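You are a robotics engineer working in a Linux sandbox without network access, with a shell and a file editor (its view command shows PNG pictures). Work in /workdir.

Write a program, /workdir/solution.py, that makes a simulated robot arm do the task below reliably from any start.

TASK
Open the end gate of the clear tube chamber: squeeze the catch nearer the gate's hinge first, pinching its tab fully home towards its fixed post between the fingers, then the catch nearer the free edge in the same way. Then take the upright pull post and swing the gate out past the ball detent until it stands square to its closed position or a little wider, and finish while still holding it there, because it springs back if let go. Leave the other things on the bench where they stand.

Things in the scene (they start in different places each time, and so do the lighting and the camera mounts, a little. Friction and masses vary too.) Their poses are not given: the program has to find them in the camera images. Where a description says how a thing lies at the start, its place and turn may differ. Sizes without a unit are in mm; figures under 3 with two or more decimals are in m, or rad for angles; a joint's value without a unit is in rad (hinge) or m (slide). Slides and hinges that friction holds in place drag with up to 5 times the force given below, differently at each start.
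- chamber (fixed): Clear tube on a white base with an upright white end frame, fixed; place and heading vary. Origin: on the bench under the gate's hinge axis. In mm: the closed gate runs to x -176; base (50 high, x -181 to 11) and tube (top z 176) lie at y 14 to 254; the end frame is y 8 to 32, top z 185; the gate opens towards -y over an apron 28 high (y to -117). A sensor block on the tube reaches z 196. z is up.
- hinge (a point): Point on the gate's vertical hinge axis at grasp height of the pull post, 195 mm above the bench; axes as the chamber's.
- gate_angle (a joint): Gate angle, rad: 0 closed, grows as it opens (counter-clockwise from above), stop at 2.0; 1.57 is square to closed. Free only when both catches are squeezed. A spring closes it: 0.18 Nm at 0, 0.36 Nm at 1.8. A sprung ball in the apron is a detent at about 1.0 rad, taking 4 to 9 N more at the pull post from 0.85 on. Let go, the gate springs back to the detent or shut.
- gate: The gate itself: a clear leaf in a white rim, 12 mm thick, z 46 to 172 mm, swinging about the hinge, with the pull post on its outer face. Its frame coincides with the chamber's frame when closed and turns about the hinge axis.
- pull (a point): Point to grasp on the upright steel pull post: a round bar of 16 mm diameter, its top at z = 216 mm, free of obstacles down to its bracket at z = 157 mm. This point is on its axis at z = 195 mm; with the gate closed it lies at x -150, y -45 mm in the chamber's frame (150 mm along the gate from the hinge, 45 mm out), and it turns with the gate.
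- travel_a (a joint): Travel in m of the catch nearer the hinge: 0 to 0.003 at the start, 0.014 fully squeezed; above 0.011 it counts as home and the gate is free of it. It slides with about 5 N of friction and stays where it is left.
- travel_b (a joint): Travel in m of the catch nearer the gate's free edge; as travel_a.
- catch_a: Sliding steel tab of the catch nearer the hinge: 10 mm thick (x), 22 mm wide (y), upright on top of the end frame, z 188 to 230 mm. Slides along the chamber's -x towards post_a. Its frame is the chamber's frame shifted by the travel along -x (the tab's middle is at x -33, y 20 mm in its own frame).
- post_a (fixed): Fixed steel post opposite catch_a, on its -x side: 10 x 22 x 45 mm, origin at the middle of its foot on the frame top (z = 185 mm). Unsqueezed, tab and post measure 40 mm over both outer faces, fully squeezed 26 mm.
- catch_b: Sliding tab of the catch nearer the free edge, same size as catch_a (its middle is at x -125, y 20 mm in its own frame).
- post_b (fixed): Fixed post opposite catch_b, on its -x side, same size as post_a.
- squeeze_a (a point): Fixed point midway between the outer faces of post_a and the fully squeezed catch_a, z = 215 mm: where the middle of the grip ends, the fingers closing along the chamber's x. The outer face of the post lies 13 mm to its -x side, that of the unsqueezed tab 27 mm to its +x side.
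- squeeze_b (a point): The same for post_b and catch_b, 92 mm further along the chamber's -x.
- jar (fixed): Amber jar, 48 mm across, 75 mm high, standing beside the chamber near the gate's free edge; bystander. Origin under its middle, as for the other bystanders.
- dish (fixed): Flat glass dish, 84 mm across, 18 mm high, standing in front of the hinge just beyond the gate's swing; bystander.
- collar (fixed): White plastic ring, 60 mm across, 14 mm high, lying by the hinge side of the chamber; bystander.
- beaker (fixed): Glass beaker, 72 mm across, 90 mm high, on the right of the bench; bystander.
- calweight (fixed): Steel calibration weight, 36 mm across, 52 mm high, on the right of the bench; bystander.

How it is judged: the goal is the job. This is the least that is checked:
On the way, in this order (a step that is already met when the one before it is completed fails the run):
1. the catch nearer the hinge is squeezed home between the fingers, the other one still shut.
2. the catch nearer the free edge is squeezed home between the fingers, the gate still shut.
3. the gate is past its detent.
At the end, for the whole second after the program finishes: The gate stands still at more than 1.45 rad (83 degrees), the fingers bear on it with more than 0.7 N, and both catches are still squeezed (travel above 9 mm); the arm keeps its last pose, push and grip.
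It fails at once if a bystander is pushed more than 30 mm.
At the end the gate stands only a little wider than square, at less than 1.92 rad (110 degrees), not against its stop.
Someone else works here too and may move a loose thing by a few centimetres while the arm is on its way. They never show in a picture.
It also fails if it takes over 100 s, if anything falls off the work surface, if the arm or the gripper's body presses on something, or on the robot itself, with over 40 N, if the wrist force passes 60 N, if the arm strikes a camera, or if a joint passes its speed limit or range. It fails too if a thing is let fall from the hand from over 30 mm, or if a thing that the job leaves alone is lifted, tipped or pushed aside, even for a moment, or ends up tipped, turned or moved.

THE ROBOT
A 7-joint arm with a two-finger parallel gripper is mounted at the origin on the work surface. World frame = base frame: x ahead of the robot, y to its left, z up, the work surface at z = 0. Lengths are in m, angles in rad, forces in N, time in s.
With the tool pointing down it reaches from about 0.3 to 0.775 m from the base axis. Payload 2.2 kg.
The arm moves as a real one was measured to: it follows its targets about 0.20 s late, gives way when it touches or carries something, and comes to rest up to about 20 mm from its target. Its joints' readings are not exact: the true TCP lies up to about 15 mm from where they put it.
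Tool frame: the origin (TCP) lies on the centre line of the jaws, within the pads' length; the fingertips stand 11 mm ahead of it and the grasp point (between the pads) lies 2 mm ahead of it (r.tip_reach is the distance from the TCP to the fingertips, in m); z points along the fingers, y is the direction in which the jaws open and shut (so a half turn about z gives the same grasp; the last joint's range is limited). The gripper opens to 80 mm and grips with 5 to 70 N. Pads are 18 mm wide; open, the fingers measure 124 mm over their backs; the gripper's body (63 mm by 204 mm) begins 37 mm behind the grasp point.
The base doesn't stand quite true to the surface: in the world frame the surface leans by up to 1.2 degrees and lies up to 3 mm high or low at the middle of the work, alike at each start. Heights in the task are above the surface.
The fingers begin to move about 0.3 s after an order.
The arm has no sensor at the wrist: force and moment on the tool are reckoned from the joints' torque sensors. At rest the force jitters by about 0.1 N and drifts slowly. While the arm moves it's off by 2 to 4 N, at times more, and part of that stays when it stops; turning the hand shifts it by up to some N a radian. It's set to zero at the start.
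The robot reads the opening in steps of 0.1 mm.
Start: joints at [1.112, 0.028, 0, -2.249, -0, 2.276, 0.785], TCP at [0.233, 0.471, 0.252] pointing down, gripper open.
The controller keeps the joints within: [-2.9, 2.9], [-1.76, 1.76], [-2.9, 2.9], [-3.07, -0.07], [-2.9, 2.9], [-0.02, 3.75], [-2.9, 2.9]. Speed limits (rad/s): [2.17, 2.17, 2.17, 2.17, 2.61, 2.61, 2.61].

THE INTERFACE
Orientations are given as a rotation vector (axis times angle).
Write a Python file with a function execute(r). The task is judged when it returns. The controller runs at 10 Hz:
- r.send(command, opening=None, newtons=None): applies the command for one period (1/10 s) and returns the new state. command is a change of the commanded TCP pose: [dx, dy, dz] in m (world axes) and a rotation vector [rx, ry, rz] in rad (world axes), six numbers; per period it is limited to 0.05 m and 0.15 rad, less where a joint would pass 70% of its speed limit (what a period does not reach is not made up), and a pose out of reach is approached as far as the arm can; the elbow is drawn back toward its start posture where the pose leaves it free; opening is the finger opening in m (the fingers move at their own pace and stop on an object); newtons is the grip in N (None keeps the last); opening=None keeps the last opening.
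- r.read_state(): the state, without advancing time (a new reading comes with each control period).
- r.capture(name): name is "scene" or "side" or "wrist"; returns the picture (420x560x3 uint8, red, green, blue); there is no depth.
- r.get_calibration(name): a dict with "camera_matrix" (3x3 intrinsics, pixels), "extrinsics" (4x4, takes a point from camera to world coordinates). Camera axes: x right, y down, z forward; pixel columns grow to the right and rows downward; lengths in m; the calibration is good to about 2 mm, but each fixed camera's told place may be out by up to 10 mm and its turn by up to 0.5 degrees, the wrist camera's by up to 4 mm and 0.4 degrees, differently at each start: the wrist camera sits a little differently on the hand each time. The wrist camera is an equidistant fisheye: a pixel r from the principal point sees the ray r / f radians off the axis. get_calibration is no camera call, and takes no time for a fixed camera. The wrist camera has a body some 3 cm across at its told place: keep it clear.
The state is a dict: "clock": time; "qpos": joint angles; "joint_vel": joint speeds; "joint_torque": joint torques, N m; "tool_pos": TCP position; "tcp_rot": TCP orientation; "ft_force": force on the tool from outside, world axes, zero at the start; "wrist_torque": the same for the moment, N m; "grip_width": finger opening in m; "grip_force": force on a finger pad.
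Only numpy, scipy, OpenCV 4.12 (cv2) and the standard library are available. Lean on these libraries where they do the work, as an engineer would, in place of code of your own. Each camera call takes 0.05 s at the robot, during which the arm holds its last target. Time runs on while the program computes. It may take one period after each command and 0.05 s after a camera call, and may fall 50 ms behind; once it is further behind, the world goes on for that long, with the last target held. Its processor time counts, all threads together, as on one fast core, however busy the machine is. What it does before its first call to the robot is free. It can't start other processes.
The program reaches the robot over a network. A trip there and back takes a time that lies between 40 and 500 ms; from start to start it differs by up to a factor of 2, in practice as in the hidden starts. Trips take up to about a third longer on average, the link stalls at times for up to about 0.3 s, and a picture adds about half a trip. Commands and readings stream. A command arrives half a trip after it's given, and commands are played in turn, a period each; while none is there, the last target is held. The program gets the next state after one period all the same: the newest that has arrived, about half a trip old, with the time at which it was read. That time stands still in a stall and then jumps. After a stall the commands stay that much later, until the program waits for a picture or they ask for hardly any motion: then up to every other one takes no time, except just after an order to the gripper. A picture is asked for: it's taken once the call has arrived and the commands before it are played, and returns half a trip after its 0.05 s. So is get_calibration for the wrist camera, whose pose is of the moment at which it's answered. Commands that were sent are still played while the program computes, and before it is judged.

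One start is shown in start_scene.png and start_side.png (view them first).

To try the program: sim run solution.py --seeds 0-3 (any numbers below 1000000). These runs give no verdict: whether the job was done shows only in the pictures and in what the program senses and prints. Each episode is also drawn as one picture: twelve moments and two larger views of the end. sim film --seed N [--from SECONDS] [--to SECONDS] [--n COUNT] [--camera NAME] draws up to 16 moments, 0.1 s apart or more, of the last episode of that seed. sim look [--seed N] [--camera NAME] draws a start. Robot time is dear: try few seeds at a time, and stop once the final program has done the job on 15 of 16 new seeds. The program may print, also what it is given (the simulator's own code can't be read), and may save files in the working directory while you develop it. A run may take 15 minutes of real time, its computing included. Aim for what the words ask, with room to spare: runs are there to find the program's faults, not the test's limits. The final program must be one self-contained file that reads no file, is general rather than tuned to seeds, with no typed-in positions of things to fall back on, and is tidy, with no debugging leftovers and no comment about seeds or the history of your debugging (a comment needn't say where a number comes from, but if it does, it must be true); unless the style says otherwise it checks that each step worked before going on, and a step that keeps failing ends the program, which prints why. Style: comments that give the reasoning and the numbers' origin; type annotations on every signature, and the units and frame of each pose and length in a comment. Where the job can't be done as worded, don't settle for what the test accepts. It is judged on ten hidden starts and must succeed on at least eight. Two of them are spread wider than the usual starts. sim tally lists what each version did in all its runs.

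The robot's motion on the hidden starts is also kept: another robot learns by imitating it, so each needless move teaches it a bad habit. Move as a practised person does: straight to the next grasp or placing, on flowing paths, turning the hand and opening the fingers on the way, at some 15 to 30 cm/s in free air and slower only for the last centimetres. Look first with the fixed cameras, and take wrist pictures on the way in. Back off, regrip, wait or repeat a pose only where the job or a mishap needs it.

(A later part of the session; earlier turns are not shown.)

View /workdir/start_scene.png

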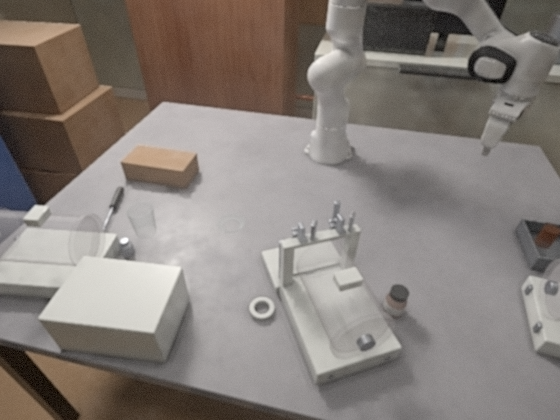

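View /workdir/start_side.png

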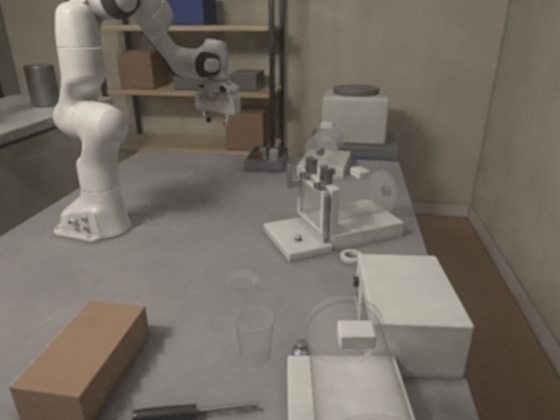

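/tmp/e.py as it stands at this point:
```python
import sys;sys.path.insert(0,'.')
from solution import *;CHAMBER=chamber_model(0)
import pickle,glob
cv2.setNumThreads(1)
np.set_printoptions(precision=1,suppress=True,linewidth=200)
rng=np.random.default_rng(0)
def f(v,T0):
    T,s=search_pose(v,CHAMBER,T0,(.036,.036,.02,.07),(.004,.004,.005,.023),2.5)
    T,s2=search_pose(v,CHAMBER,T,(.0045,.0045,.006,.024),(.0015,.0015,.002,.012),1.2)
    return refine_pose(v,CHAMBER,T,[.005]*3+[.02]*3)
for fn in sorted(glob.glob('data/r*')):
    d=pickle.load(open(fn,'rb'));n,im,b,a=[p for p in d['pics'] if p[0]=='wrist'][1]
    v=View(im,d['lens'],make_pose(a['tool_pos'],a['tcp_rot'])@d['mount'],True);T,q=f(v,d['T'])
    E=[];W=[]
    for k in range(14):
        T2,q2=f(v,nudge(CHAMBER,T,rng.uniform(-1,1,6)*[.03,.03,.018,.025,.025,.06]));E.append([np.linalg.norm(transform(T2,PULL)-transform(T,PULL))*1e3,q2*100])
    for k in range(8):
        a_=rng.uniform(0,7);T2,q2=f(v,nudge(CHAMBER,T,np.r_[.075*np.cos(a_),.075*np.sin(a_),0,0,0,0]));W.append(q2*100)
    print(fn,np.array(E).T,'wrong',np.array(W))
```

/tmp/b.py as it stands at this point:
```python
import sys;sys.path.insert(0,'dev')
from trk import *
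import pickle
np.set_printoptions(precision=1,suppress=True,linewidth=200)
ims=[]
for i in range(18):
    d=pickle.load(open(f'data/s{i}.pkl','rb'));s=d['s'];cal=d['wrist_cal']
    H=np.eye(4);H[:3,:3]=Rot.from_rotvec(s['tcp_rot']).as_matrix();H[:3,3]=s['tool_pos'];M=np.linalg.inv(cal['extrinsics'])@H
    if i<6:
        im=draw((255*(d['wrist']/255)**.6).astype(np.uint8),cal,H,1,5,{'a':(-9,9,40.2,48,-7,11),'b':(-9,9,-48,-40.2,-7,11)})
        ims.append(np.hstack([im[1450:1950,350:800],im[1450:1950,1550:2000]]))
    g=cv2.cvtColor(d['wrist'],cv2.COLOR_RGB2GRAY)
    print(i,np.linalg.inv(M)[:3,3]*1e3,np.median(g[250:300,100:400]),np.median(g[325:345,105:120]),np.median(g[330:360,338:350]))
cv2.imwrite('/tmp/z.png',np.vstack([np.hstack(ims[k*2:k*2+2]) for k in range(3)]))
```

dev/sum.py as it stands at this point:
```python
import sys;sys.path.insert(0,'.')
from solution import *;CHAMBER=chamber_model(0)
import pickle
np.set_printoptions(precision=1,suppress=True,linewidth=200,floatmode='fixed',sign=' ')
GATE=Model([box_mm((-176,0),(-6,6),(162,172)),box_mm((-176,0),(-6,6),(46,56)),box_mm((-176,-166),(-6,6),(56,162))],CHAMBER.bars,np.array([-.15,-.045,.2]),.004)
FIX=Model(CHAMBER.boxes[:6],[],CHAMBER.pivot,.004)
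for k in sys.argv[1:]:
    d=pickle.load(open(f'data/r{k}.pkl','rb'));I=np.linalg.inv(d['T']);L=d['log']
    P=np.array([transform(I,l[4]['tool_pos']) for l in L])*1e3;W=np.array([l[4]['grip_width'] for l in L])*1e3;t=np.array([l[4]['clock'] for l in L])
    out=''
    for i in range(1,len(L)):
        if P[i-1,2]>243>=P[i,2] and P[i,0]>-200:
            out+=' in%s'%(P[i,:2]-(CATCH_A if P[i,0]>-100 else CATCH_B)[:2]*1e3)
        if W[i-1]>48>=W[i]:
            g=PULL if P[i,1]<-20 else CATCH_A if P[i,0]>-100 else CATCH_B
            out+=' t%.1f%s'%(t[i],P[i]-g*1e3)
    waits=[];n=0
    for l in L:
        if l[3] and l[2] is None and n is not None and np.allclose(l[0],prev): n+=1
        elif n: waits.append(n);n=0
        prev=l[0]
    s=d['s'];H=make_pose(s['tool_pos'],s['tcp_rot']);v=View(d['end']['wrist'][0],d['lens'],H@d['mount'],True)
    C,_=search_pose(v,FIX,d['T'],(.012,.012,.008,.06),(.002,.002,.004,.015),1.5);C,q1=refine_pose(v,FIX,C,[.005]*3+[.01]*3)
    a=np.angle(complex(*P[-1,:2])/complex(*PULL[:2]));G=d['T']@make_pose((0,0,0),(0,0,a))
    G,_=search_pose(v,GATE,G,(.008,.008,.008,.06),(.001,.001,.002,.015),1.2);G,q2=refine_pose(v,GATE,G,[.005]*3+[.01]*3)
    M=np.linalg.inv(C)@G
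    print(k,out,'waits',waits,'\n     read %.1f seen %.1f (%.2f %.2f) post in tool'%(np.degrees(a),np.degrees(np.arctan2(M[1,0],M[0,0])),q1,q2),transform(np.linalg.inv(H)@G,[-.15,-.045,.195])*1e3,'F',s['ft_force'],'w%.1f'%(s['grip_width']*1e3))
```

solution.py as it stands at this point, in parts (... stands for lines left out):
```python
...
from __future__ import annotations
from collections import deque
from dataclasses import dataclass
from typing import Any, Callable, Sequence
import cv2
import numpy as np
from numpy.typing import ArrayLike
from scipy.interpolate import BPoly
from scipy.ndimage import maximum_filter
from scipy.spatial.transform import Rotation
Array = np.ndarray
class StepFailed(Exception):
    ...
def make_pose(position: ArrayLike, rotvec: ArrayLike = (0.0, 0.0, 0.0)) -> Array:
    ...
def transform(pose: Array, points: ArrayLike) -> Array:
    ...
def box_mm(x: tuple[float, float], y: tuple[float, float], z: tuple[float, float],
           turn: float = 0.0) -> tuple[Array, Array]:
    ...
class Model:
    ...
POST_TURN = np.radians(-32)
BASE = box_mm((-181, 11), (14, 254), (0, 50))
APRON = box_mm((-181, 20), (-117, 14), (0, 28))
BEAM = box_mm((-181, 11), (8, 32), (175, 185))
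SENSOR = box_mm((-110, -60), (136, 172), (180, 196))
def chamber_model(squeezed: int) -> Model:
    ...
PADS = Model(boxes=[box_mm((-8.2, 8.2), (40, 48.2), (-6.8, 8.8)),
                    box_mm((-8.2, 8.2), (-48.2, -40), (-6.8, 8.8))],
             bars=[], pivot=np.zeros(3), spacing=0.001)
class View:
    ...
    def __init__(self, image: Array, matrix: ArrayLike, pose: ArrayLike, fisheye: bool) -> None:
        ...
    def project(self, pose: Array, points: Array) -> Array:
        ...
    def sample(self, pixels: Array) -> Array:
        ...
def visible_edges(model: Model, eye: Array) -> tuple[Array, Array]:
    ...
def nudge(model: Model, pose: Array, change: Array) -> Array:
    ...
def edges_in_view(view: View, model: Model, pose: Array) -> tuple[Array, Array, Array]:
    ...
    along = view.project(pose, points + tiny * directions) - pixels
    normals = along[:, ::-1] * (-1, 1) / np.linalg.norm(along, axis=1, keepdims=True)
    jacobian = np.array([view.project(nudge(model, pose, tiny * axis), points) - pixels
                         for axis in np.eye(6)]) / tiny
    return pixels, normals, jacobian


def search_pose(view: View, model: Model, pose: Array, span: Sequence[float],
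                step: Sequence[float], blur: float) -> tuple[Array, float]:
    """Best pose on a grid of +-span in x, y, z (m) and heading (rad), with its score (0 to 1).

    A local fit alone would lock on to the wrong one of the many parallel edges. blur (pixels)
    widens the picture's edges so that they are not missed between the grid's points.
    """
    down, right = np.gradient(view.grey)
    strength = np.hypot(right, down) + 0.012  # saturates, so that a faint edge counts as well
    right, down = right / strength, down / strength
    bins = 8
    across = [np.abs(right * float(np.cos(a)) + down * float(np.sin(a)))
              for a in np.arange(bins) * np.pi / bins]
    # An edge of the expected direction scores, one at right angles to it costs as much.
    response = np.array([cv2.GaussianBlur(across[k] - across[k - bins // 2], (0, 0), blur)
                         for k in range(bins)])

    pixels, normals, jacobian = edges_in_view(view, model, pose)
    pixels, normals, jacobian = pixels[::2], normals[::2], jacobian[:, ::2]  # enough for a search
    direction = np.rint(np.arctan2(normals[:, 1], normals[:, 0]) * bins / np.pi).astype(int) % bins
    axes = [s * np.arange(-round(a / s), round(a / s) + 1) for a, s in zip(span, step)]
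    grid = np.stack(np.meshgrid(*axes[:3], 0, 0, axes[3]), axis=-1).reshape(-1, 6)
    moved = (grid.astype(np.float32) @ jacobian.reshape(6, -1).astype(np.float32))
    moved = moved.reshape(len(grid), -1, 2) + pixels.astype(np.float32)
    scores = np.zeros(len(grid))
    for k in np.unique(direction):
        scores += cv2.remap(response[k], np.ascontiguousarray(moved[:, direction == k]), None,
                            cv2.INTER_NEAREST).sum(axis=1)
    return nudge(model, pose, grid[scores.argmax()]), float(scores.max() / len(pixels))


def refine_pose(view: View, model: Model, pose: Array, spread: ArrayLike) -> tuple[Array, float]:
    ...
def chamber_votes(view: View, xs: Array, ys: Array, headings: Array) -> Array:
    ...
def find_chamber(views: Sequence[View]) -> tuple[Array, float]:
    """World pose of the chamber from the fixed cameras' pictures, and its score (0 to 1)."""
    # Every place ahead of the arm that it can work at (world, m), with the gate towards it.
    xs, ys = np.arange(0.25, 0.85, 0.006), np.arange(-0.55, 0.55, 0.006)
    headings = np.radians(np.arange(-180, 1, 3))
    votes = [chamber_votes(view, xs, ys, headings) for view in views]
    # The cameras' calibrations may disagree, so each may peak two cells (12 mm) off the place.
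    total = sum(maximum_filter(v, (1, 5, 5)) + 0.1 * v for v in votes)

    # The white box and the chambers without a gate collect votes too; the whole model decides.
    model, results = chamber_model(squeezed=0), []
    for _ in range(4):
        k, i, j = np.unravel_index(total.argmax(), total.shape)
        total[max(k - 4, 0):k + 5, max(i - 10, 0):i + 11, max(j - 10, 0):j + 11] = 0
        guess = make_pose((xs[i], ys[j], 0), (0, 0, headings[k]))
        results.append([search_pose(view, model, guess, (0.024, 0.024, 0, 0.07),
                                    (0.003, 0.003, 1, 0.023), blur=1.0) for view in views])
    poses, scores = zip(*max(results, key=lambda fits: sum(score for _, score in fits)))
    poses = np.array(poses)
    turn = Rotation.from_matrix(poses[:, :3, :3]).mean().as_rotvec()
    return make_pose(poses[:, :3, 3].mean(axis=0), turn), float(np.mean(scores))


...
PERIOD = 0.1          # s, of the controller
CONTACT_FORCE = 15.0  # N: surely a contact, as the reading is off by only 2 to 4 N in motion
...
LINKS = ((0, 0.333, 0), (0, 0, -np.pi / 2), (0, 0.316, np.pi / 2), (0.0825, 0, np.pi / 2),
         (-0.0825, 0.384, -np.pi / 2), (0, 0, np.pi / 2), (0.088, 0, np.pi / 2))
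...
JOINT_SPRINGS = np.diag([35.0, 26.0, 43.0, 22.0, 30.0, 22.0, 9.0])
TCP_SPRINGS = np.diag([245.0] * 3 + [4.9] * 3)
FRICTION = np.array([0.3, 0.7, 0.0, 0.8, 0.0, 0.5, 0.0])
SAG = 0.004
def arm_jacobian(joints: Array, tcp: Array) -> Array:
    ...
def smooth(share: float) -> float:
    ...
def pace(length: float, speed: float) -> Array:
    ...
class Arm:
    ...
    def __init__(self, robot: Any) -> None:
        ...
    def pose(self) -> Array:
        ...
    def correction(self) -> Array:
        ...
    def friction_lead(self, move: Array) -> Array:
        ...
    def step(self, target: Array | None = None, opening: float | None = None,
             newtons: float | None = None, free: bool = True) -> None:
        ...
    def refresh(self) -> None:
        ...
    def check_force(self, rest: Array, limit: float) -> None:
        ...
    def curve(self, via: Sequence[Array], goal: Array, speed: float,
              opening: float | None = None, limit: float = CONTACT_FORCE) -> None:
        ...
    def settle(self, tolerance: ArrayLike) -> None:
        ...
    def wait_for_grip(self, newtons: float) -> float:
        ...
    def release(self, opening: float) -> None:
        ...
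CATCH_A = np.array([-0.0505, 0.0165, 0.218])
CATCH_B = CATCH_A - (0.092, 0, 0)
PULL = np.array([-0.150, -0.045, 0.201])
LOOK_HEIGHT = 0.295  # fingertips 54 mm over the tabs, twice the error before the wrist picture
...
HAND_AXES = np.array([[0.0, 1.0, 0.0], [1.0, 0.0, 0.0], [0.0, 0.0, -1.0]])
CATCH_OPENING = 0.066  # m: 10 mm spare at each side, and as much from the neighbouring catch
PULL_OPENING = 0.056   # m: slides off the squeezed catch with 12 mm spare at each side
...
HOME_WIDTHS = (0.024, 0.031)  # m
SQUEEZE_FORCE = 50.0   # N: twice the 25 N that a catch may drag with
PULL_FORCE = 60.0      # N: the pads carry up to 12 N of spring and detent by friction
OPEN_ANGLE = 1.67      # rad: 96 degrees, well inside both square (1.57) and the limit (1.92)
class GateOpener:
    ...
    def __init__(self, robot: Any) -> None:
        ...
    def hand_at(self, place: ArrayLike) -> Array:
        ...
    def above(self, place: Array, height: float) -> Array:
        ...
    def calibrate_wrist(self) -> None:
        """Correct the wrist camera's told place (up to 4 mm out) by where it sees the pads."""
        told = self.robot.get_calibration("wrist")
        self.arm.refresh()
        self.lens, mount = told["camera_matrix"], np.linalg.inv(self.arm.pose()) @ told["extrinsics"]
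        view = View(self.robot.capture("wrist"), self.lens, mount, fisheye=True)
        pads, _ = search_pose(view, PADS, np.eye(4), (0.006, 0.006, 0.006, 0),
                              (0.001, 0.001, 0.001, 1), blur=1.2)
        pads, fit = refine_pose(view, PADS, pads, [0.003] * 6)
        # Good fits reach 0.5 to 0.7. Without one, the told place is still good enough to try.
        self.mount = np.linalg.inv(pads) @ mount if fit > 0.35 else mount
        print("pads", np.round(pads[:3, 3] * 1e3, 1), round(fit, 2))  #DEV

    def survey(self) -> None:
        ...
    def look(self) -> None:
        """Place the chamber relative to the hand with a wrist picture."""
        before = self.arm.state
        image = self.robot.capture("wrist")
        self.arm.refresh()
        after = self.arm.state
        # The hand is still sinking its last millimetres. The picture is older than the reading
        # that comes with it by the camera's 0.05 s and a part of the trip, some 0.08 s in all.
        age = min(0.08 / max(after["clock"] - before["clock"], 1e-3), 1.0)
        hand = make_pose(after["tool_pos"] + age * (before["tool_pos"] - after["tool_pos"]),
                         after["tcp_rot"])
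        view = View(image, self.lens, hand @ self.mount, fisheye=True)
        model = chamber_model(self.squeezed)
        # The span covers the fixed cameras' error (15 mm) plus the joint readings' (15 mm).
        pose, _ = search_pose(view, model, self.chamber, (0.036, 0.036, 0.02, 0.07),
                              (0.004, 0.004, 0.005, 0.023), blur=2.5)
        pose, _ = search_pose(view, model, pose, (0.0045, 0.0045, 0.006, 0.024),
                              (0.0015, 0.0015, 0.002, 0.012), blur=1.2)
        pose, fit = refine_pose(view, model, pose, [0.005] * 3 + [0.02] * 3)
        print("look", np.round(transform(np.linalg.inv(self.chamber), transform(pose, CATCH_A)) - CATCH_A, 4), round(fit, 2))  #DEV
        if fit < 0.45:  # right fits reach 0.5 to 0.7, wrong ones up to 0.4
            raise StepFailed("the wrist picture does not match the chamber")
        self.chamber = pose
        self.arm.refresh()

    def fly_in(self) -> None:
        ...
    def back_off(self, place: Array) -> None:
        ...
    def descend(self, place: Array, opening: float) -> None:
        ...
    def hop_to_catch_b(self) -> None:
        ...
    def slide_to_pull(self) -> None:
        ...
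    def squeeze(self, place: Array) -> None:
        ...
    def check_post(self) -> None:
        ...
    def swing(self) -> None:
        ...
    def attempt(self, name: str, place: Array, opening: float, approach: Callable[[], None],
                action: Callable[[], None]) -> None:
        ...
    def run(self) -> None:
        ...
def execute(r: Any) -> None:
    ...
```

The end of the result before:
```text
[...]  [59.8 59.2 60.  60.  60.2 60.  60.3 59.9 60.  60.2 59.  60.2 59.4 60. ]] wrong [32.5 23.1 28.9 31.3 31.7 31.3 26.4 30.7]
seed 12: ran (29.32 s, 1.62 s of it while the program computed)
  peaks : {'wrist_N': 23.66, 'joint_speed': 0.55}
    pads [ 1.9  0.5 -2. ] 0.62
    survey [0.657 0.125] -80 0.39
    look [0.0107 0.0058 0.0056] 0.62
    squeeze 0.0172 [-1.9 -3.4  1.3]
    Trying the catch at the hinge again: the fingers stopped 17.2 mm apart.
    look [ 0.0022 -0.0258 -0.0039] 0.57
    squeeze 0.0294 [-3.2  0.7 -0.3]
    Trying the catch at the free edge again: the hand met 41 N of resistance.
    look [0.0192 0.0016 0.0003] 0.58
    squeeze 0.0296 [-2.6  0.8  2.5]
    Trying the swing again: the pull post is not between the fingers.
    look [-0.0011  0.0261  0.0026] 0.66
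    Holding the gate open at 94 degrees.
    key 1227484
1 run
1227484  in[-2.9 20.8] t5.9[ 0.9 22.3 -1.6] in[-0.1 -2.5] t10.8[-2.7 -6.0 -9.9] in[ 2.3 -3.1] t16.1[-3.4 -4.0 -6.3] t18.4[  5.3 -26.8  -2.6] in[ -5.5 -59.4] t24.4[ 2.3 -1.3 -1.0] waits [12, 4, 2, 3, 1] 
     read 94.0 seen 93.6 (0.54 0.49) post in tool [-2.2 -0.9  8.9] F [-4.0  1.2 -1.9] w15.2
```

```bash
cd /workdir; python3 - <<'E'
s=open('solution.py').read()
def rep(a,b):
    global s
    assert s.count(a)==1,a
    s=s.replace(a,b)
def between(a,b,new):
    global s
    i=s.index(a);j=s.index(b,i);s=s[:i]+new+s[j:]
between('def search_pose','    A local fit','''def search_pose(view: View, model: Model, pose: Array, step: ArrayLike, count: ArrayLike,
                blur: float) -> tuple[Array, float]:
    """Best pose on a grid of nudges, count steps (m, rad) to either side, and its score (0 to 1).

''')
rep('''    axes = [s * np.arange(-round(a / s), round(a / s) + 1) for a, s in zip(span, step)]
    grid = np.stack(np.meshgrid(*axes[:3], 0, 0, axes[3]), axis=-1).reshape(-1, 6)
    moved = (grid.astype(np.float32) @ jacobian.reshape(6, -1).astype(np.float32))
''','''    axes = [size * np.arange(-n, n + 1) for size, n in zip(step, count)]
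    grid = np.stack(np.meshgrid(*axes), axis=-1).reshape(-1, 6)
    moved = grid.astype(np.float32) @ jacobian.reshape(6, -1).astype(np.float32)
''')
rep('''guess, (0.024, 0.024, 0, 0.07),
                                    (0.003, 0.003, 1, 0.023), blur=1.0)''','''guess, (0.003, 0.003, 0, 0, 0, 0.023),
                                    (8, 8, 0, 0, 0, 3), blur=1.0)''')
rep('''np.eye(4), (0.006, 0.006, 0.006, 0),
                              (0.001, 0.001, 0.001, 1), blur=1.2)''','''np.eye(4), [0.001] * 6, (6, 6, 6, 0, 0, 0), blur=1.2)''')
between("        # The span covers","        pose, fit = refine_pose(view, model",'''        # The first grid covers the fixed cameras' error (15 mm) plus the joint readings' (15 mm),
        # the second the steps of the first and the bench's lean (1.2 degrees).
        pose, _ = search_pose(view, model, self.chamber, (0.004, 0.004, 0.005, 0, 0, 0.023),
                              (9, 9, 4, 0, 0, 3), blur=2.5)
        pose, _ = search_pose(view, model, pose, (0.002, 0.002, 0.003, 0.012, 0.012, 0.012),
                              (2, 2, 2, 2, 2, 1), blur=1.3)
''')
open('solution.py','w').write(s)
e=open('/tmp/e.py').read()
e=e.replace("(.036,.036,.02,.07),(.004,.004,.005,.023)","(.004,.004,.005,0,0,.023),(9,9,4,0,0,3)").replace("(.0045,.0045,.006,.024),(.0015,.0015,.002,.012),1.2","(.002,.002,.003,.012,.012,.012),(2,2,2,2,2,1),1.3").replace("range(8)","range(3)")
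e=e.replace("d['T'])\n","[l[5] for l in d['log']][0])\n").replace("q2*100])\n    for k in range(3)","q2*100,np.linalg.norm((transform(T2,PULL)-transform(T,PULL))[:2])*1e3])\n    for k in range(3)")
open('/tmp/e.py','w').write(e)
e=open('dev/sum.py').read()
e=e.replace("(.012,.012,.008,.06),(.002,.002,.004,.015)","(.002,.002,.004,0,0,.015),(6,6,2,0,0,4)").replace("(.008,.008,.008,.06),(.001,.001,.002,.015)","(.001,.001,.002,0,0,.015),(8,8,4,0,0,4)")
open('dev/sum.py','w').write(e)
E
OMP_NUM_THREADS=1 python3 /tmp/e.py; cat solution.py
```

```text
data/r1222168.pkl [[ 0.1  0.1  0.1  0.1  0.   0.1  0.1  0.   0.1  0.1  0.1  0.   0.   0.1]
 [66.3 66.3 65.6 66.  65.8 66.  65.8 65.8 66.  66.2 65.8 66.  65.6 65.8]
 [ 0.   0.   0.   0.   0.   0.   0.   0.   0.   0.   0.   0.   0.   0. ]] wrong [40.1 22.2 20.8]
data/r1227484.pkl [[ 0.1  0.1  0.1  0.1  0.1  0.1  0.1  0.   0.1  0.1  0.1  0.1  0.1  0.1]
 [61.3 61.3 61.3 60.2 61.5 61.9 61.1 61.7 60.7 62.1 60.7 60.7 61.1 61.3]
 [ 0.1  0.1  0.1  0.   0.1  0.1  0.1  0.   0.   0.1  0.1  0.1  0.1  0.1]] wrong [27.9 20.8 27.9]
data/r1239229.pkl [[ 0.   0.1  0.1  0.   0.2  0.1  0.   0.2  0.   0.   0.   0.   0.   0.1]
 [62.6 61.7 61.7 62.4 62.1 62.1 62.2 62.1 61.9 62.  62.4 62.2 61.8 62.1]
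 [ 0.   0.1  0.1  0.   0.1  0.   0.   0.1  0.   0.   0.   0.   0.   0.1]] wrong [28.4 19.1 27. ]
data/r1239666.pkl [[ 0.   0.   0.   0.1  0.1  0.   0.1  0.   0.   0.   0.   0.   0.1  0. ]
 [58.1 58.7 57.9 59.4 58.7 59.2 58.7 58.5 59.1 58.3 58.7 58.5 58.7 58.9]
 [ 0.   0.   0.   0.   0.   0.   0.1  0.   0.   0.   0.   0.   0.   0. ]] wrong [36.8 23.7 35.4]
data/r1247022.pkl [[ 0.1  0.2  0.   0.2  0.   0.   0.   0.   0.   0.   0.2  0.2  0.2  0.3]
 [60.5 59.4 59.6 60.  59.6 60.2 60.  60.  60.  60.  59.6 59.8 59.6 59. ]
 [ 0.   0.1  0.   0.1  0.   0.   0.   0.   0.   0.   0.1  0.1  0.1  0.1]] wrong [23.1 28.3 29.7]
"""Open the end gate of the tube chamber: squeeze both catches, swing the gate out, hold it.

The fixed cameras find the chamber to a centimetre or two. A wrist picture on the way in then
places it relative to the fingers, which cancels the error of the arm's joint readings.

Units are m, rad, N and s unless a comment says otherwise. A "pose" is a 4x4 matrix that takes
points from the named frame to its parent. "World" is the base frame as the joint readings put it.
"""
from __future__ import annotations

from collections import deque
from dataclasses import dataclass
from typing import Any, Callable, Sequence

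import cv2
import numpy as np
from numpy.typing import ArrayLike
from scipy.interpolate import BPoly
from scipy.ndimage import maximum_filter
from scipy.spatial.transform import Rotation

Array = np.ndarray


class StepFailed(Exception):
    """A step did not work; the message says why."""


# ------------------------------------------------------------------------------------ geometry

def make_pose(position: ArrayLike, rotvec: ArrayLike = (0.0, 0.0, 0.0)) -> Array:
    """Pose from a position (m) and a rotation vector (rad), both in the parent frame."""
    pose = np.eye(4)
    pose[:3, :3] = Rotation.from_rotvec(rotvec).as_matrix()
    pose[:3, 3] = position
    return pose


def transform(pose: Array, points: ArrayLike) -> Array:
    """Take points (m, shape (..., 3)) from the pose's frame to its parent."""
    return np.asarray(points) @ pose[:3, :3].T + pose[:3, 3]


def box_mm(x: tuple[float, float], y: tuple[float, float], z: tuple[float, float],
           turn: float = 0.0) -> tuple[Array, Array]:
    """Pose and half sizes (m) of a box given by its ranges in mm, turned (rad) about its middle."""
    limits = np.array([x, y, z]) / 1000
    return make_pose(limits.mean(axis=1), (0, 0, turn)), np.ptp(limits, axis=1) / 2


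@dataclass
class Model:
    """A rigid thing as boxes and upright round bars, in its own frame."""
    boxes: Sequence[tuple[Array, Array]]        # pose and half sizes, m
    bars: Sequence[tuple[Array, float, float]]  # middle of the top, radius, length, m
    pivot: Array                                # point about which fits turn the model, m
    spacing: float                              # distance between edge samples, m


# Chamber frame, mm. Sizes are the task's, except those measured in wrist pictures: the apron's
# sides, the frame's ends and thickness, the sensor block's outline, and the posts' turn
# (they stand 32 degrees askew to the tabs).
POST_TURN = np.radians(-32)
BASE = box_mm((-181, 11), (14, 254), (0, 50))
APRON = box_mm((-181, 20), (-117, 14), (0, 28))
BEAM = box_mm((-181, 11), (8, 32), (175, 185))
SENSOR = box_mm((-110, -60), (136, 172), (180, 196))


def chamber_model(squeezed: int) -> Model:
    """The chamber with its gate shut and the first `squeezed` catches home; chamber frame."""
    boxes = [BASE, APRON, BEAM, SENSOR,
             box_mm((-13, 11), (8, 32), (50, 175)),     # the frame's two pillars
             box_mm((-181, -157), (8, 32), (50, 175)),
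             box_mm((-176, 0), (-6, 6), (162, 172))]    # top rail of the gate
    for index, x in enumerate((-33, -125)):             # middles of the tabs at no travel, mm
        tab = x - (14 if index < squeezed else 1.5)     # they start at 0 to 3 mm of travel
        boxes += [box_mm((tab - 5, tab + 5), (9, 31), (188, 230)),
                  box_mm((x - 35, x - 25), (9, 31), (185, 230), POST_TURN)]
    pull_post = (np.array([-0.150, -0.045, 0.216]), 0.008, 0.050)
    return Model(boxes, [pull_post], pivot=np.array([-0.085, 0.020, 0.200]), spacing=0.006)


# Tool frame, mm: the black pads of the fully open fingers, measured in wrist pictures.
PADS = Model(boxes=[box_mm((-8.2, 8.2), (40, 48.2), (-6.8, 8.8)),
                    box_mm((-8.2, 8.2), (-48.2, -40), (-6.8, 8.8))],
             bars=[], pivot=np.zeros(3), spacing=0.001)


# -------------------------------------------------------------------------------------- vision

class View:
    """A picture with its camera; pose takes camera coordinates to the frame that fits are in."""

    def __init__(self, image: Array, matrix: ArrayLike, pose: ArrayLike, fisheye: bool) -> None:
        grey = cv2.cvtColor(image, cv2.COLOR_RGB2GRAY).astype(np.float32)
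        # Dividing by the mean makes the edge thresholds independent of the exposure.
        self.grey = cv2.GaussianBlur(grey / grey.mean(), (0, 0), 0.8)
        self.matrix, self.pose, self.fisheye = np.asarray(matrix), np.asarray(pose), fisheye

    def project(self, pose: Array, points: Array) -> Array:
        """Pixels (column, row) of points (m) given in the frame of pose."""
        p = transform(np.linalg.inv(self.pose) @ pose, points)
        if self.fisheye:
            off_axis = np.hypot(p[..., 0], p[..., 1]) + 1e-12
            scale = np.arctan2(off_axis, p[..., 2]) / off_axis
        else:
            scale = 1 / p[..., 2]
        return p[..., :2] * scale[..., None] * np.diag(self.matrix)[:2] + self.matrix[:2, 2]

    def sample(self, pixels: Array) -> Array:
        """Brightness at a 2-D array of pixels."""
        return cv2.remap(self.grey, pixels.astype(np.float32), None, cv2.INTER_LINEAR,
                         borderMode=cv2.BORDER_REPLICATE)


def visible_edges(model: Model, eye: Array) -> tuple[Array, Array]:
    """Points (m) on the edges that can be seen from eye (m), and their directions; model frame."""
    points, directions, owners = [], [], []
    for index, (pose, half) in enumerate(model.boxes):
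        local_eye = transform(np.linalg.inv(pose), eye)
        for axis in range(3):
            across = [(axis + 1) % 3, (axis + 2) % 3]
            count = max(2, round(2 * half[axis] / model.spacing))
            for signs in ((1, 1), (1, -1), (-1, 1), (-1, -1)):
                if np.any(local_eye[across] * signs > half[across]):  # a face at this edge shows
                    edge = np.empty((count, 3))
                    edge[:, axis] = half[axis] * ((2 * np.arange(count) + 1) / count - 1)
                    edge[:, across] = half[across] * signs
                    points.extend(transform(pose, edge))
                    directions += [pose[:3, axis]] * count
                    owners += [index] * count
    for top, radius, length in model.bars:
        for angle in np.linspace(0, 2 * np.pi, 16, endpoint=False):  # rim of the top
            points.append(top + radius * np.array([np.cos(angle), np.sin(angle), 0]))
            directions.append(np.array([-np.sin(angle), np.cos(angle), 0]))
        side = np.cross(eye - top, (0, 0, 1))
        side *= radius / np.linalg.norm(side)
        for depth in np.arange(model.spacing, length, model.spacing):  # outline of the shaft
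            points += [top + side - (0, 0, depth), top - side - (0, 0, depth)]
            directions += [np.array([0.0, 0.0, 1.0])] * 2
    points, directions = np.array(points), np.array(directions)
    owners = np.array(owners + [-1] * (len(points) - len(owners)))

    # Slab test of each sight line against the other boxes. They are grown by 0.3 mm so that
    # the seams between boxes that touch, which do not show, are dropped too.
    seen = np.ones(len(points), bool)
    for index, (pose, half) in enumerate(model.boxes):
        inverse = np.linalg.inv(pose)
        start = transform(inverse, points)
        ray = transform(inverse, eye) - start + 1e-12
        low, high = (-half - 0.0003 - start) / ray, (half + 0.0003 - start) / ray
        enter, leave = np.minimum(low, high).max(axis=1), np.maximum(low, high).min(axis=1)
        seen &= (owners == index) | (enter > leave) | (leave < 0)
    return points[seen], directions[seen]


def nudge(model: Model, pose: Array, change: Array) -> Array:
    """Pose after a shift (m) and a turn (rad) about the model's pivot, along the model's axes."""
    return pose @ make_pose(model.pivot + change[:3], change[3:]) @ make_pose(-model.pivot)


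def edges_in_view(view: View, model: Model, pose: Array) -> tuple[Array, Array, Array]:
    """Pixels of the model's edge points, their unit normals, and d(pixel)/d(nudge) (6, n, 2)."""
    points, directions = visible_edges(model, (np.linalg.inv(pose) @ view.pose)[:3, 3])
    pixels = view.project(pose, points)
    tiny = 1e-5
    along = view.project(pose, points + tiny * directions) - pixels
    normals = along[:, ::-1] * (-1, 1) / np.linalg.norm(along, axis=1, keepdims=True)
    jacobian = np.array([view.project(nudge(model, pose, tiny * axis), points) - pixels
                         for axis in np.eye(6)]) / tiny
    return pixels, normals, jacobian


def search_pose(view: View, model: Model, pose: Array, step: ArrayLike, count: ArrayLike,
                blur: float) -> tuple[Array, float]:
    """Best pose on a grid of nudges, count steps (m, rad) to either side, and its score (0 to 1).

    A local fit alone would lock on to the wrong one of the many parallel edges. blur (pixels)
    widens the picture's edges so that they are not missed between the grid's points.
    """
    down, right = np.gradient(view.grey)
    strength = np.hypot(right, down) + 0.012  # saturates, so that a faint edge counts as well
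    right, down = right / strength, down / strength
    bins = 8
    across = [np.abs(right * float(np.cos(a)) + down * float(np.sin(a)))
              for a in np.arange(bins) * np.pi / bins]
    # An edge of the expected direction scores, one at right angles to it costs as much.
    response = np.array([cv2.GaussianBlur(across[k] - across[k - bins // 2], (0, 0), blur)
                         for k in range(bins)])

    pixels, normals, jacobian = edges_in_view(view, model, pose)
    pixels, normals, jacobian = pixels[::2], normals[::2], jacobian[:, ::2]  # enough for a search
    direction = np.rint(np.arctan2(normals[:, 1], normals[:, 0]) * bins / np.pi).astype(int) % bins
    axes = [size * np.arange(-n, n + 1) for size, n in zip(step, count)]
    grid = np.stack(np.meshgrid(*axes), axis=-1).reshape(-1, 6)
    moved = grid.astype(np.float32) @ jacobian.reshape(6, -1).astype(np.float32)
    moved = moved.reshape(len(grid), -1, 2) + pixels.astype(np.float32)
    scores = np.zeros(len(grid))
    for k in np.unique(direction):
        scores += cv2.remap(response[k], np.ascontiguousarray(moved[:, direction == k]), None,
                            cv2.INTER_NEAREST).sum(axis=1)
    return nudge(model, pose, grid[scores.argmax()]), float(scores.max() / len(pixels))


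def refine_pose(view: View, model: Model, pose: Array, spread: ArrayLike) -> tuple[Array, float]:
    """Fit the model's edges to the picture's; also returns the share that lie within a pixel.

    spread is how far each of the six parts of a nudge (m, rad) may be expected to go.
    """
    prior = np.diag(1 / np.square(spread))
    total = np.zeros(6)
    for reach in (7, 5, 4, 3, 3, 2):  # pixels searched to either side of an edge
        pixels, normals, jacobian = edges_in_view(view, model, nudge(model, pose, total))
        offsets = np.arange(-reach - 1, reach + 1.1, 0.5)
        line = pixels[:, None] + offsets[:, None] * normals[:, None]
        tangents = (normals[:, ::-1] * (1, -1))[:, None]
        profile = sum(view.sample(line + shift * tangents) for shift in (-1.5, 0, 1.5)) / 3
        slope = np.abs(profile[:, 2:] - profile[:, :-2])  # per pixel
        before, here, after, offsets = slope[:, :-2], slope[:, 1:-1], slope[:, 2:], offsets[2:-2]
        # Of the slope's peaks above the noise (0.012), prefer a clear one near the model's edge.
        peak = (here > before) & (here >= after) & (here > 0.012)
        merit = peak * np.minimum(here, 0.07) * np.exp(-0.5 * (offsets / (0.6 * reach)) ** 2)
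        best = np.arange(len(pixels)), merit.argmax(axis=1)
        inside = np.all((pixels > 0) & (pixels < view.grey.shape[::-1]), axis=1)
        found = inside & (merit[best] > 0)
        bend = np.minimum(before[best] - 2 * here[best] + after[best], -1e-9)
        miss = offsets[best[1]] + found * 0.25 * (before[best] - after[best]) / bend  # parabola

        slopes = (jacobian * normals).sum(axis=2)
        change = np.zeros(6)
        for _ in range(5):  # Gauss-Newton with Cauchy weights, which discount stray edges
            left = miss - change @ slopes
            weighted = slopes * found / (1 + (4 * left / reach) ** 2) / (0.7 * reach) ** 2
            change = np.linalg.solve(weighted @ slopes.T + prior, weighted @ miss - prior @ total)
        total += change
    return nudge(model, pose, total), np.sum(found & (np.abs(left) < 1)) / max(inside.sum(), 1)


def chamber_votes(view: View, xs: Array, ys: Array, headings: Array) -> Array:
    """How well the chamber's outline shows at each heading (rad) and world place xs, ys (m).

    The tops of base, apron, frame and sensor block are brighter than what lies around them.
    In a picture rectified to the height of such a face, moving the chamber is a mere shift.
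    """
    cell = xs[1] - xs[0]
    margin = int(0.32 / cell)  # the chamber's farthest corner is 0.312 m from its origin
    wide = [np.arange(-margin, len(v) + margin) * cell + v[0] for v in (xs, ys)]
    plane = np.stack(np.meshgrid(*wide, 0.0, indexing="ij"), axis=-1)[:, :, 0]
    votes = np.zeros((len(headings), len(xs), len(ys)), np.float32)
    for pose, half in (BASE, APRON, BEAM, SENSOR):
        flat = view.sample(view.project(make_pose((0, 0, pose[2, 3] + half[2])), plane))
        slope = np.array(np.gradient(cv2.GaussianBlur(flat, (0, 0), 0.7)))
        slope /= np.hypot(*slope) + 0.015  # saturates, so that a faint edge counts as well
        outline = transform(pose, half * [(-1, -1, 1), (1, -1, 1), (1, 1, 1), (-1, 1, 1)])
< truncated lines 271-424 >
...f, via: Sequence[Array], goal: Array, speed: float,
              opening: float | None = None, limit: float = CONTACT_FORCE) -> None:
        """Move to goal (world pose) on the Bezier curve with the control points via (world, m).

        On the way the hand turns and the fingers go to opening (m). speed is in m/s; a force
        beyond limit (N) ends the move as a failure.
        """
        start, rest = self.target, self.state["ft_force"]
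        controls = np.array([start[:3, 3], *via, goal[:3, 3]])
        points = BPoly(controls[:, None], [0, 1])(np.linspace(0, 1, 200))
        marks = np.r_[0, np.cumsum(np.linalg.norm(np.diff(points, axis=0), axis=1))]
        turn = Rotation.from_matrix(start[:3, :3].T @ goal[:3, :3]).as_rotvec()
        # A turn on the spot counts as 0.25 m of path a radian, to stay within 0.15 rad a period.
        length = max(marks[-1], 0.25 * np.linalg.norm(turn), 0.001)
        for share in pace(length, speed) / length:
            target = start @ make_pose((0, 0, 0), turn * smooth(share / 0.9))
            target[:3, 3] = [np.interp(share * marks[-1], marks, axis) for axis in points.T]
            self.step(target, opening)
            self.check_force(rest, limit)

    def settle(self, tolerance: ArrayLike) -> None:
        """Go on trimming until the TCP is within tolerance (tool axes, m) of its target."""
        rest = self.state["ft_force"]
        for _ in range(30):
            miss = transform(np.linalg.inv(self.target), self.state["tool_pos"])
            if np.all(np.abs(miss) < tolerance):
                return
            self.step()
            self.check_force(rest, CONTACT_FORCE)
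        raise StepFailed(f"the hand stays {1000 * np.linalg.norm(miss):.0f} mm from its target")

    def wait_for_grip(self, newtons: float) -> float:
        """Hold still until the closing fingers have stopped; returns their opening (m)."""
        for _ in range(25):
            before = self.state
            self.step(free=False)
            if (self.state["clock"] > before["clock"] + 0.05
                    and abs(self.state["grip_width"] - before["grip_width"]) < 0.0005
                    and self.state["grip_force"] > 0.5 * newtons):
                break
        return self.state["grip_width"]

    def release(self, opening: float) -> None:
        """Open the fingers to opening (m). They start 0.3 s after the order and the arm 0.2 s
        after its own, so two periods later the hand may be sent on its way."""
        for _ in range(2):
            self.step(opening=opening, free=False)


# ---------------------------------------------------------------------------------------- task

# TCP places in the chamber frame, m. The pads' middle lies 2 mm beyond the TCP; the heights are
# a few mm over the task's points, for room above the frame and between the palm and the post.
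# A catch is entered midway between the tab's outer face and the outer corner of its askew post
# (4.5 mm to +x of the squeeze point), and midway in y between the tab's middle (20 mm) and that
# corner (13 mm), so that the 18 mm pads cover both.
CATCH_A = np.array([-0.0505, 0.0165, 0.218])
CATCH_B = CATCH_A - (0.092, 0, 0)
PULL = np.array([-0.150, -0.045, 0.201])
LOOK_HEIGHT = 0.295  # fingertips 54 mm over the tabs, twice the error before the wrist picture

# The hand points down and closes along the chamber's x, its camera over the tube, from where
# it sees frame, catches and pull post at once: tool axes in the chamber frame, as columns.
HAND_AXES = np.array([[0.0, 1.0, 0.0], [1.0, 0.0, 0.0], [0.0, 0.0, -1.0]])

CATCH_OPENING = 0.066  # m: 10 mm spare at each side, and as much from the neighbouring catch
PULL_OPENING = 0.056   # m: slides off the squeezed catch with 12 mm spare at each side
# With its post askew a catch at its stop measures 29.5 mm by touch, not the 26 mm of the task's
# description; it would count as home 3 mm short of that. Below 24 mm the fingers have missed.
HOME_WIDTHS = (0.024, 0.031)  # m
SQUEEZE_FORCE = 50.0   # N: twice the 25 N that a catch may drag with
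PULL_FORCE = 60.0      # N: the pads carry up to 12 N of spring and detent by friction
OPEN_ANGLE = 1.67      # rad: 96 degrees, well inside both square (1.57) and the limit (1.92)


class GateOpener:
    """The job's steps, and what has been seen of the chamber."""

    def __init__(self, robot: Any) -> None:
        self.robot, self.arm = robot, Arm(robot)
        self.chamber = np.eye(4)      # world pose
        self.mount = np.eye(4)        # pose of the wrist camera in the tool frame
        self.lens = np.eye(3)         # the wrist camera's intrinsics, pixels
        self.squeezed = 0             # catches that are home

    def hand_at(self, place: ArrayLike) -> Array:
        """World pose of the TCP at place (chamber frame, m), square to the chamber."""
        pose = make_pose(place)
        pose[:3, :3] = HAND_AXES
        return self.chamber @ pose

    def above(self, place: Array, height: float) -> Array:
        """World point at height (m over the bench) above place (chamber frame, m)."""
        return transform(self.chamber, (*place[:2], height))

    def calibrate_wrist(self) -> None:
        """Correct the wrist camera's told place (up to 4 mm out) by where it sees the pads."""
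        told = self.robot.get_calibration("wrist")
        self.arm.refresh()
        self.lens, mount = told["camera_matrix"], np.linalg.inv(self.arm.pose()) @ told["extrinsics"]
        view = View(self.robot.capture("wrist"), self.lens, mount, fisheye=True)
        pads, _ = search_pose(view, PADS, np.eye(4), [0.001] * 6, (6, 6, 6, 0, 0, 0), blur=1.2)
        pads, fit = refine_pose(view, PADS, pads, [0.003] * 6)
        # Good fits reach 0.5 to 0.7. Without one, the told place is still good enough to try.
        self.mount = np.linalg.inv(pads) @ mount if fit > 0.35 else mount
        print("pads", np.round(pads[:3, 3] * 1e3, 1), round(fit, 2))  #DEV

    def survey(self) -> None:
        """Find the chamber with the fixed cameras."""
        views = []
        for name in ("scene", "side"):
            told = self.robot.get_calibration(name)
            views.append(View(self.robot.capture(name), told["camera_matrix"], told["extrinsics"],
                              fisheye=False))
        self.chamber, score = find_chamber(views)
        print("survey", np.round(self.chamber[:2, 3], 3), round(np.degrees(np.arctan2(self.chamber[1, 0], self.chamber[0, 0]))), round(score, 2))  #DEV
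        if score < 0.22:  # the chamber scores 0.3 to 0.4, other things up to 0.2
            raise StepFailed("the fixed cameras do not show the chamber")

    def look(self) -> None:
        """Place the chamber relative to the hand with a wrist picture."""
        before = self.arm.state
        image = self.robot.capture("wrist")
        self.arm.refresh()
        after = self.arm.state
        # The hand is still sinking its last millimetres. The picture is older than the reading
        # that comes with it by the camera's 0.05 s and a part of the trip, some 0.08 s in all.
        age = min(0.08 / max(after["clock"] - before["clock"], 1e-3), 1.0)
        hand = make_pose(after["tool_pos"] + age * (before["tool_pos"] - after["tool_pos"]),
                         after["tcp_rot"])
        view = View(image, self.lens, hand @ self.mount, fisheye=True)
        model = chamber_model(self.squeezed)
        # The first grid covers the fixed cameras' error (15 mm) plus the joint readings' (15 mm),
        # the second the steps of the first and the bench's lean (1.2 degrees).
        pose, _ = search_pose(view, model, self.chamber, (0.004, 0.004, 0.005, 0, 0, 0.023),
                              (9, 9, 4, 0, 0, 3), blur=2.5)
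        pose, _ = search_pose(view, model, pose, (0.002, 0.002, 0.003, 0.012, 0.012, 0.012),
                              (2, 2, 2, 2, 2, 1), blur=1.3)
        pose, fit = refine_pose(view, model, pose, [0.005] * 3 + [0.02] * 3)
        print("look", np.round(transform(np.linalg.inv(self.chamber), transform(pose, CATCH_A)) - CATCH_A, 4), round(fit, 2))  #DEV
        if fit < 0.45:  # right fits reach 0.5 to 0.7, wrong ones up to 0.4
            raise StepFailed("the wrist picture does not match the chamber")
        self.chamber = pose
        self.arm.refresh()

    def fly_in(self) -> None:
        """Arc over the bench to straight above the first catch, look, and sink around it."""
        here, top = self.arm.target[:3, 3], self.above(CATCH_A, LOOK_HEIGHT + 0.06)
        climb = np.r_[0.75 * here[:2] + 0.25 * top[:2], top[2]]
        self.arm.curve([climb, top, top], self.hand_at((*CATCH_A[:2], LOOK_HEIGHT)), 0.30,
                       CATCH_OPENING)
        self.descend(CATCH_A, CATCH_OPENING)

    def back_off(self, place: Array) -> None:
        """After a mishap: let go, and rise to look from over the frame, where most edges show,
        abreast of place (chamber frame, m)."""
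        self.arm.release(CATCH_OPENING)
        up = self.above(transform(np.linalg.inv(self.chamber), self.arm.target[:3, 3]), LOOK_HEIGHT)
        # No force limit: the hand may be leaving a contact, which changes the force as much.
        self.arm.curve([up, up], self.hand_at((place[0], CATCH_A[1], LOOK_HEIGHT)), 0.15,
                       limit=np.inf)
        self.arm.settle(0.005)

    def descend(self, place: Array, opening: float) -> None:
        """Look, then sink to place (chamber frame, m), in line with it before the tabs' height."""
        self.look()
        in_line = self.above(place, LOOK_HEIGHT - 0.02)
        self.arm.curve([in_line, in_line], self.hand_at(place), 0.15, opening)

    def hop_to_catch_b(self) -> None:
        """Lift the fingers over the tabs and lower them around the second catch."""
        self.arm.release(CATCH_OPENING)
        # With these control points the fingertips are above the tabs (230 mm) before they have
        # moved 4 mm sideways, and pass 22 mm over them.
        out, down = self.above(CATCH_A - (0.005, 0, 0), 0.267), self.above(CATCH_B, 0.267)
        self.arm.curve([out, out, down, down], self.hand_at(CATCH_B), 0.20)

    def slide_to_pull(self) -> None:
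        """The pull post is straight ahead of the second catch: slide off the one, around the other."""
        self.arm.release(PULL_OPENING)
        # Stay high until clear of the catch's hook, which reaches out to y -24 mm.
        over = self.above(PULL, CATCH_B[2] + 0.008)
        self.arm.curve([over, over], self.hand_at(PULL), 0.15)

    def squeeze(self, place: Array) -> None:
        """Pinch home the catch at place (chamber frame, m), which the fingers stand around."""
        # The fingers take 0.5 s to reach the tab, time enough to sink the last 15 mm.
        self.arm.settle((0.0035, 0.005, 0.015))
        # The post stays put, so the grip's middle follows half the tab's travel: the hand goes
        # along as the fingers close, rather than being dragged.
        for share in (0.0, 0.0, 0.0, 0.3, 0.7, 1.0):
            self.arm.step(self.hand_at(place - (0.006 * share, 0, 0)), 0.0, SQUEEZE_FORCE,
                          free=False)
        width = self.arm.wait_for_grip(SQUEEZE_FORCE)
        print("squeeze", round(width, 4), np.round(self.arm.state["ft_force"], 1))  #DEV
        if not HOME_WIDTHS[0] < width < HOME_WIDTHS[1]:
            raise StepFailed(f"the fingers stopped {1000 * width:.1f} mm apart")
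        self.squeezed += 1

    def check_post(self) -> None:
        """Fail unless the fingers hold something as thick as the pull post (16 mm)."""
        if not 0.012 < self.arm.state["grip_width"] < 0.019:
            raise StepFailed("the pull post is not between the fingers")

    def swing(self) -> None:
        """Take the pull post, which the fingers stand around, and swing the gate open."""
        arm = self.arm
        arm.settle((0.003, 0.005, 0.008))  # closest across the pads, which hold to 9 mm each way
        arm.step(opening=0.0, newtons=PULL_FORCE)
        arm.wait_for_grip(PULL_FORCE)
        self.check_post()

        # The hand turns with the gate about the hinge, so the post does not twist in the pads.
        inverse, rest = np.linalg.inv(self.chamber), arm.state["ft_force"]
        held = inverse @ arm.target                         # TCP pose in the gate's frame
        shut = transform(inverse, arm.state["tool_pos"])    # chamber frame, m
        radius = np.hypot(*PULL[:2])                        # m
        ordered, turn = 0.0, OPEN_ANGLE                     # rad
        for _ in range(3):  # the whole swing, then corrections only if it ends well off
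            start = ordered
            for share in pace(abs(turn) * radius, 0.16) / (abs(turn) * radius):
                ordered = start + share * turn
                arm.step(self.chamber @ make_pose((0, 0, 0), (0, 0, ordered)) @ held, free=False)
                self.check_post()
                arm.check_force(rest, 35.0)
            for periods in range(20):
                arm.step(free=False)
                if periods >= 3 and arm.speed < 0.003:
                    break
            self.check_post()
            now = transform(inverse, arm.state["tool_pos"])
            angle = np.angle(complex(*now[:2]) / complex(*shut[:2]))
            turn = OPEN_ANGLE - angle
            if abs(turn) < 0.07:
                print(f"Holding the gate open at {np.degrees(angle):.0f} degrees.")
                return
        raise StepFailed(f"the gate stands at {np.degrees(angle):.0f} degrees")

    def attempt(self, name: str, place: Array, opening: float, approach: Callable[[], None],
                action: Callable[[], None]) -> None:
        """Approach and act; after a failure come in afresh from above place (chamber frame, m)."""
        for tries_left in (2, 1, 0):
            try:
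                if tries_left == 2:
                    approach()
                else:
                    self.back_off(place)
                    self.descend(place, opening)
                action()
                return
            except StepFailed as failure:
                if not tries_left:
                    raise StepFailed(f"{name} failed three times: {failure}") from failure
                print(f"Trying {name} again: {failure}.")

    def run(self) -> None:
        """The whole job."""
        self.calibrate_wrist()
        self.survey()
        self.attempt("the catch at the hinge", CATCH_A, CATCH_OPENING,
                     self.fly_in, lambda: self.squeeze(CATCH_A))
        self.attempt("the catch at the free edge", CATCH_B, CATCH_OPENING,
                     self.hop_to_catch_b, lambda: self.squeeze(CATCH_B))
        self.attempt("the swing", PULL, PULL_OPENING, self.slide_to_pull, self.swing)


def execute(r: Any) -> None:
    """Do the job with the robot r; if a step keeps failing, stop and print why."""
    try:
        GateOpener(r).run()
    except StepFailed as failure:
        print(f"Stopped: {failure}.")
```

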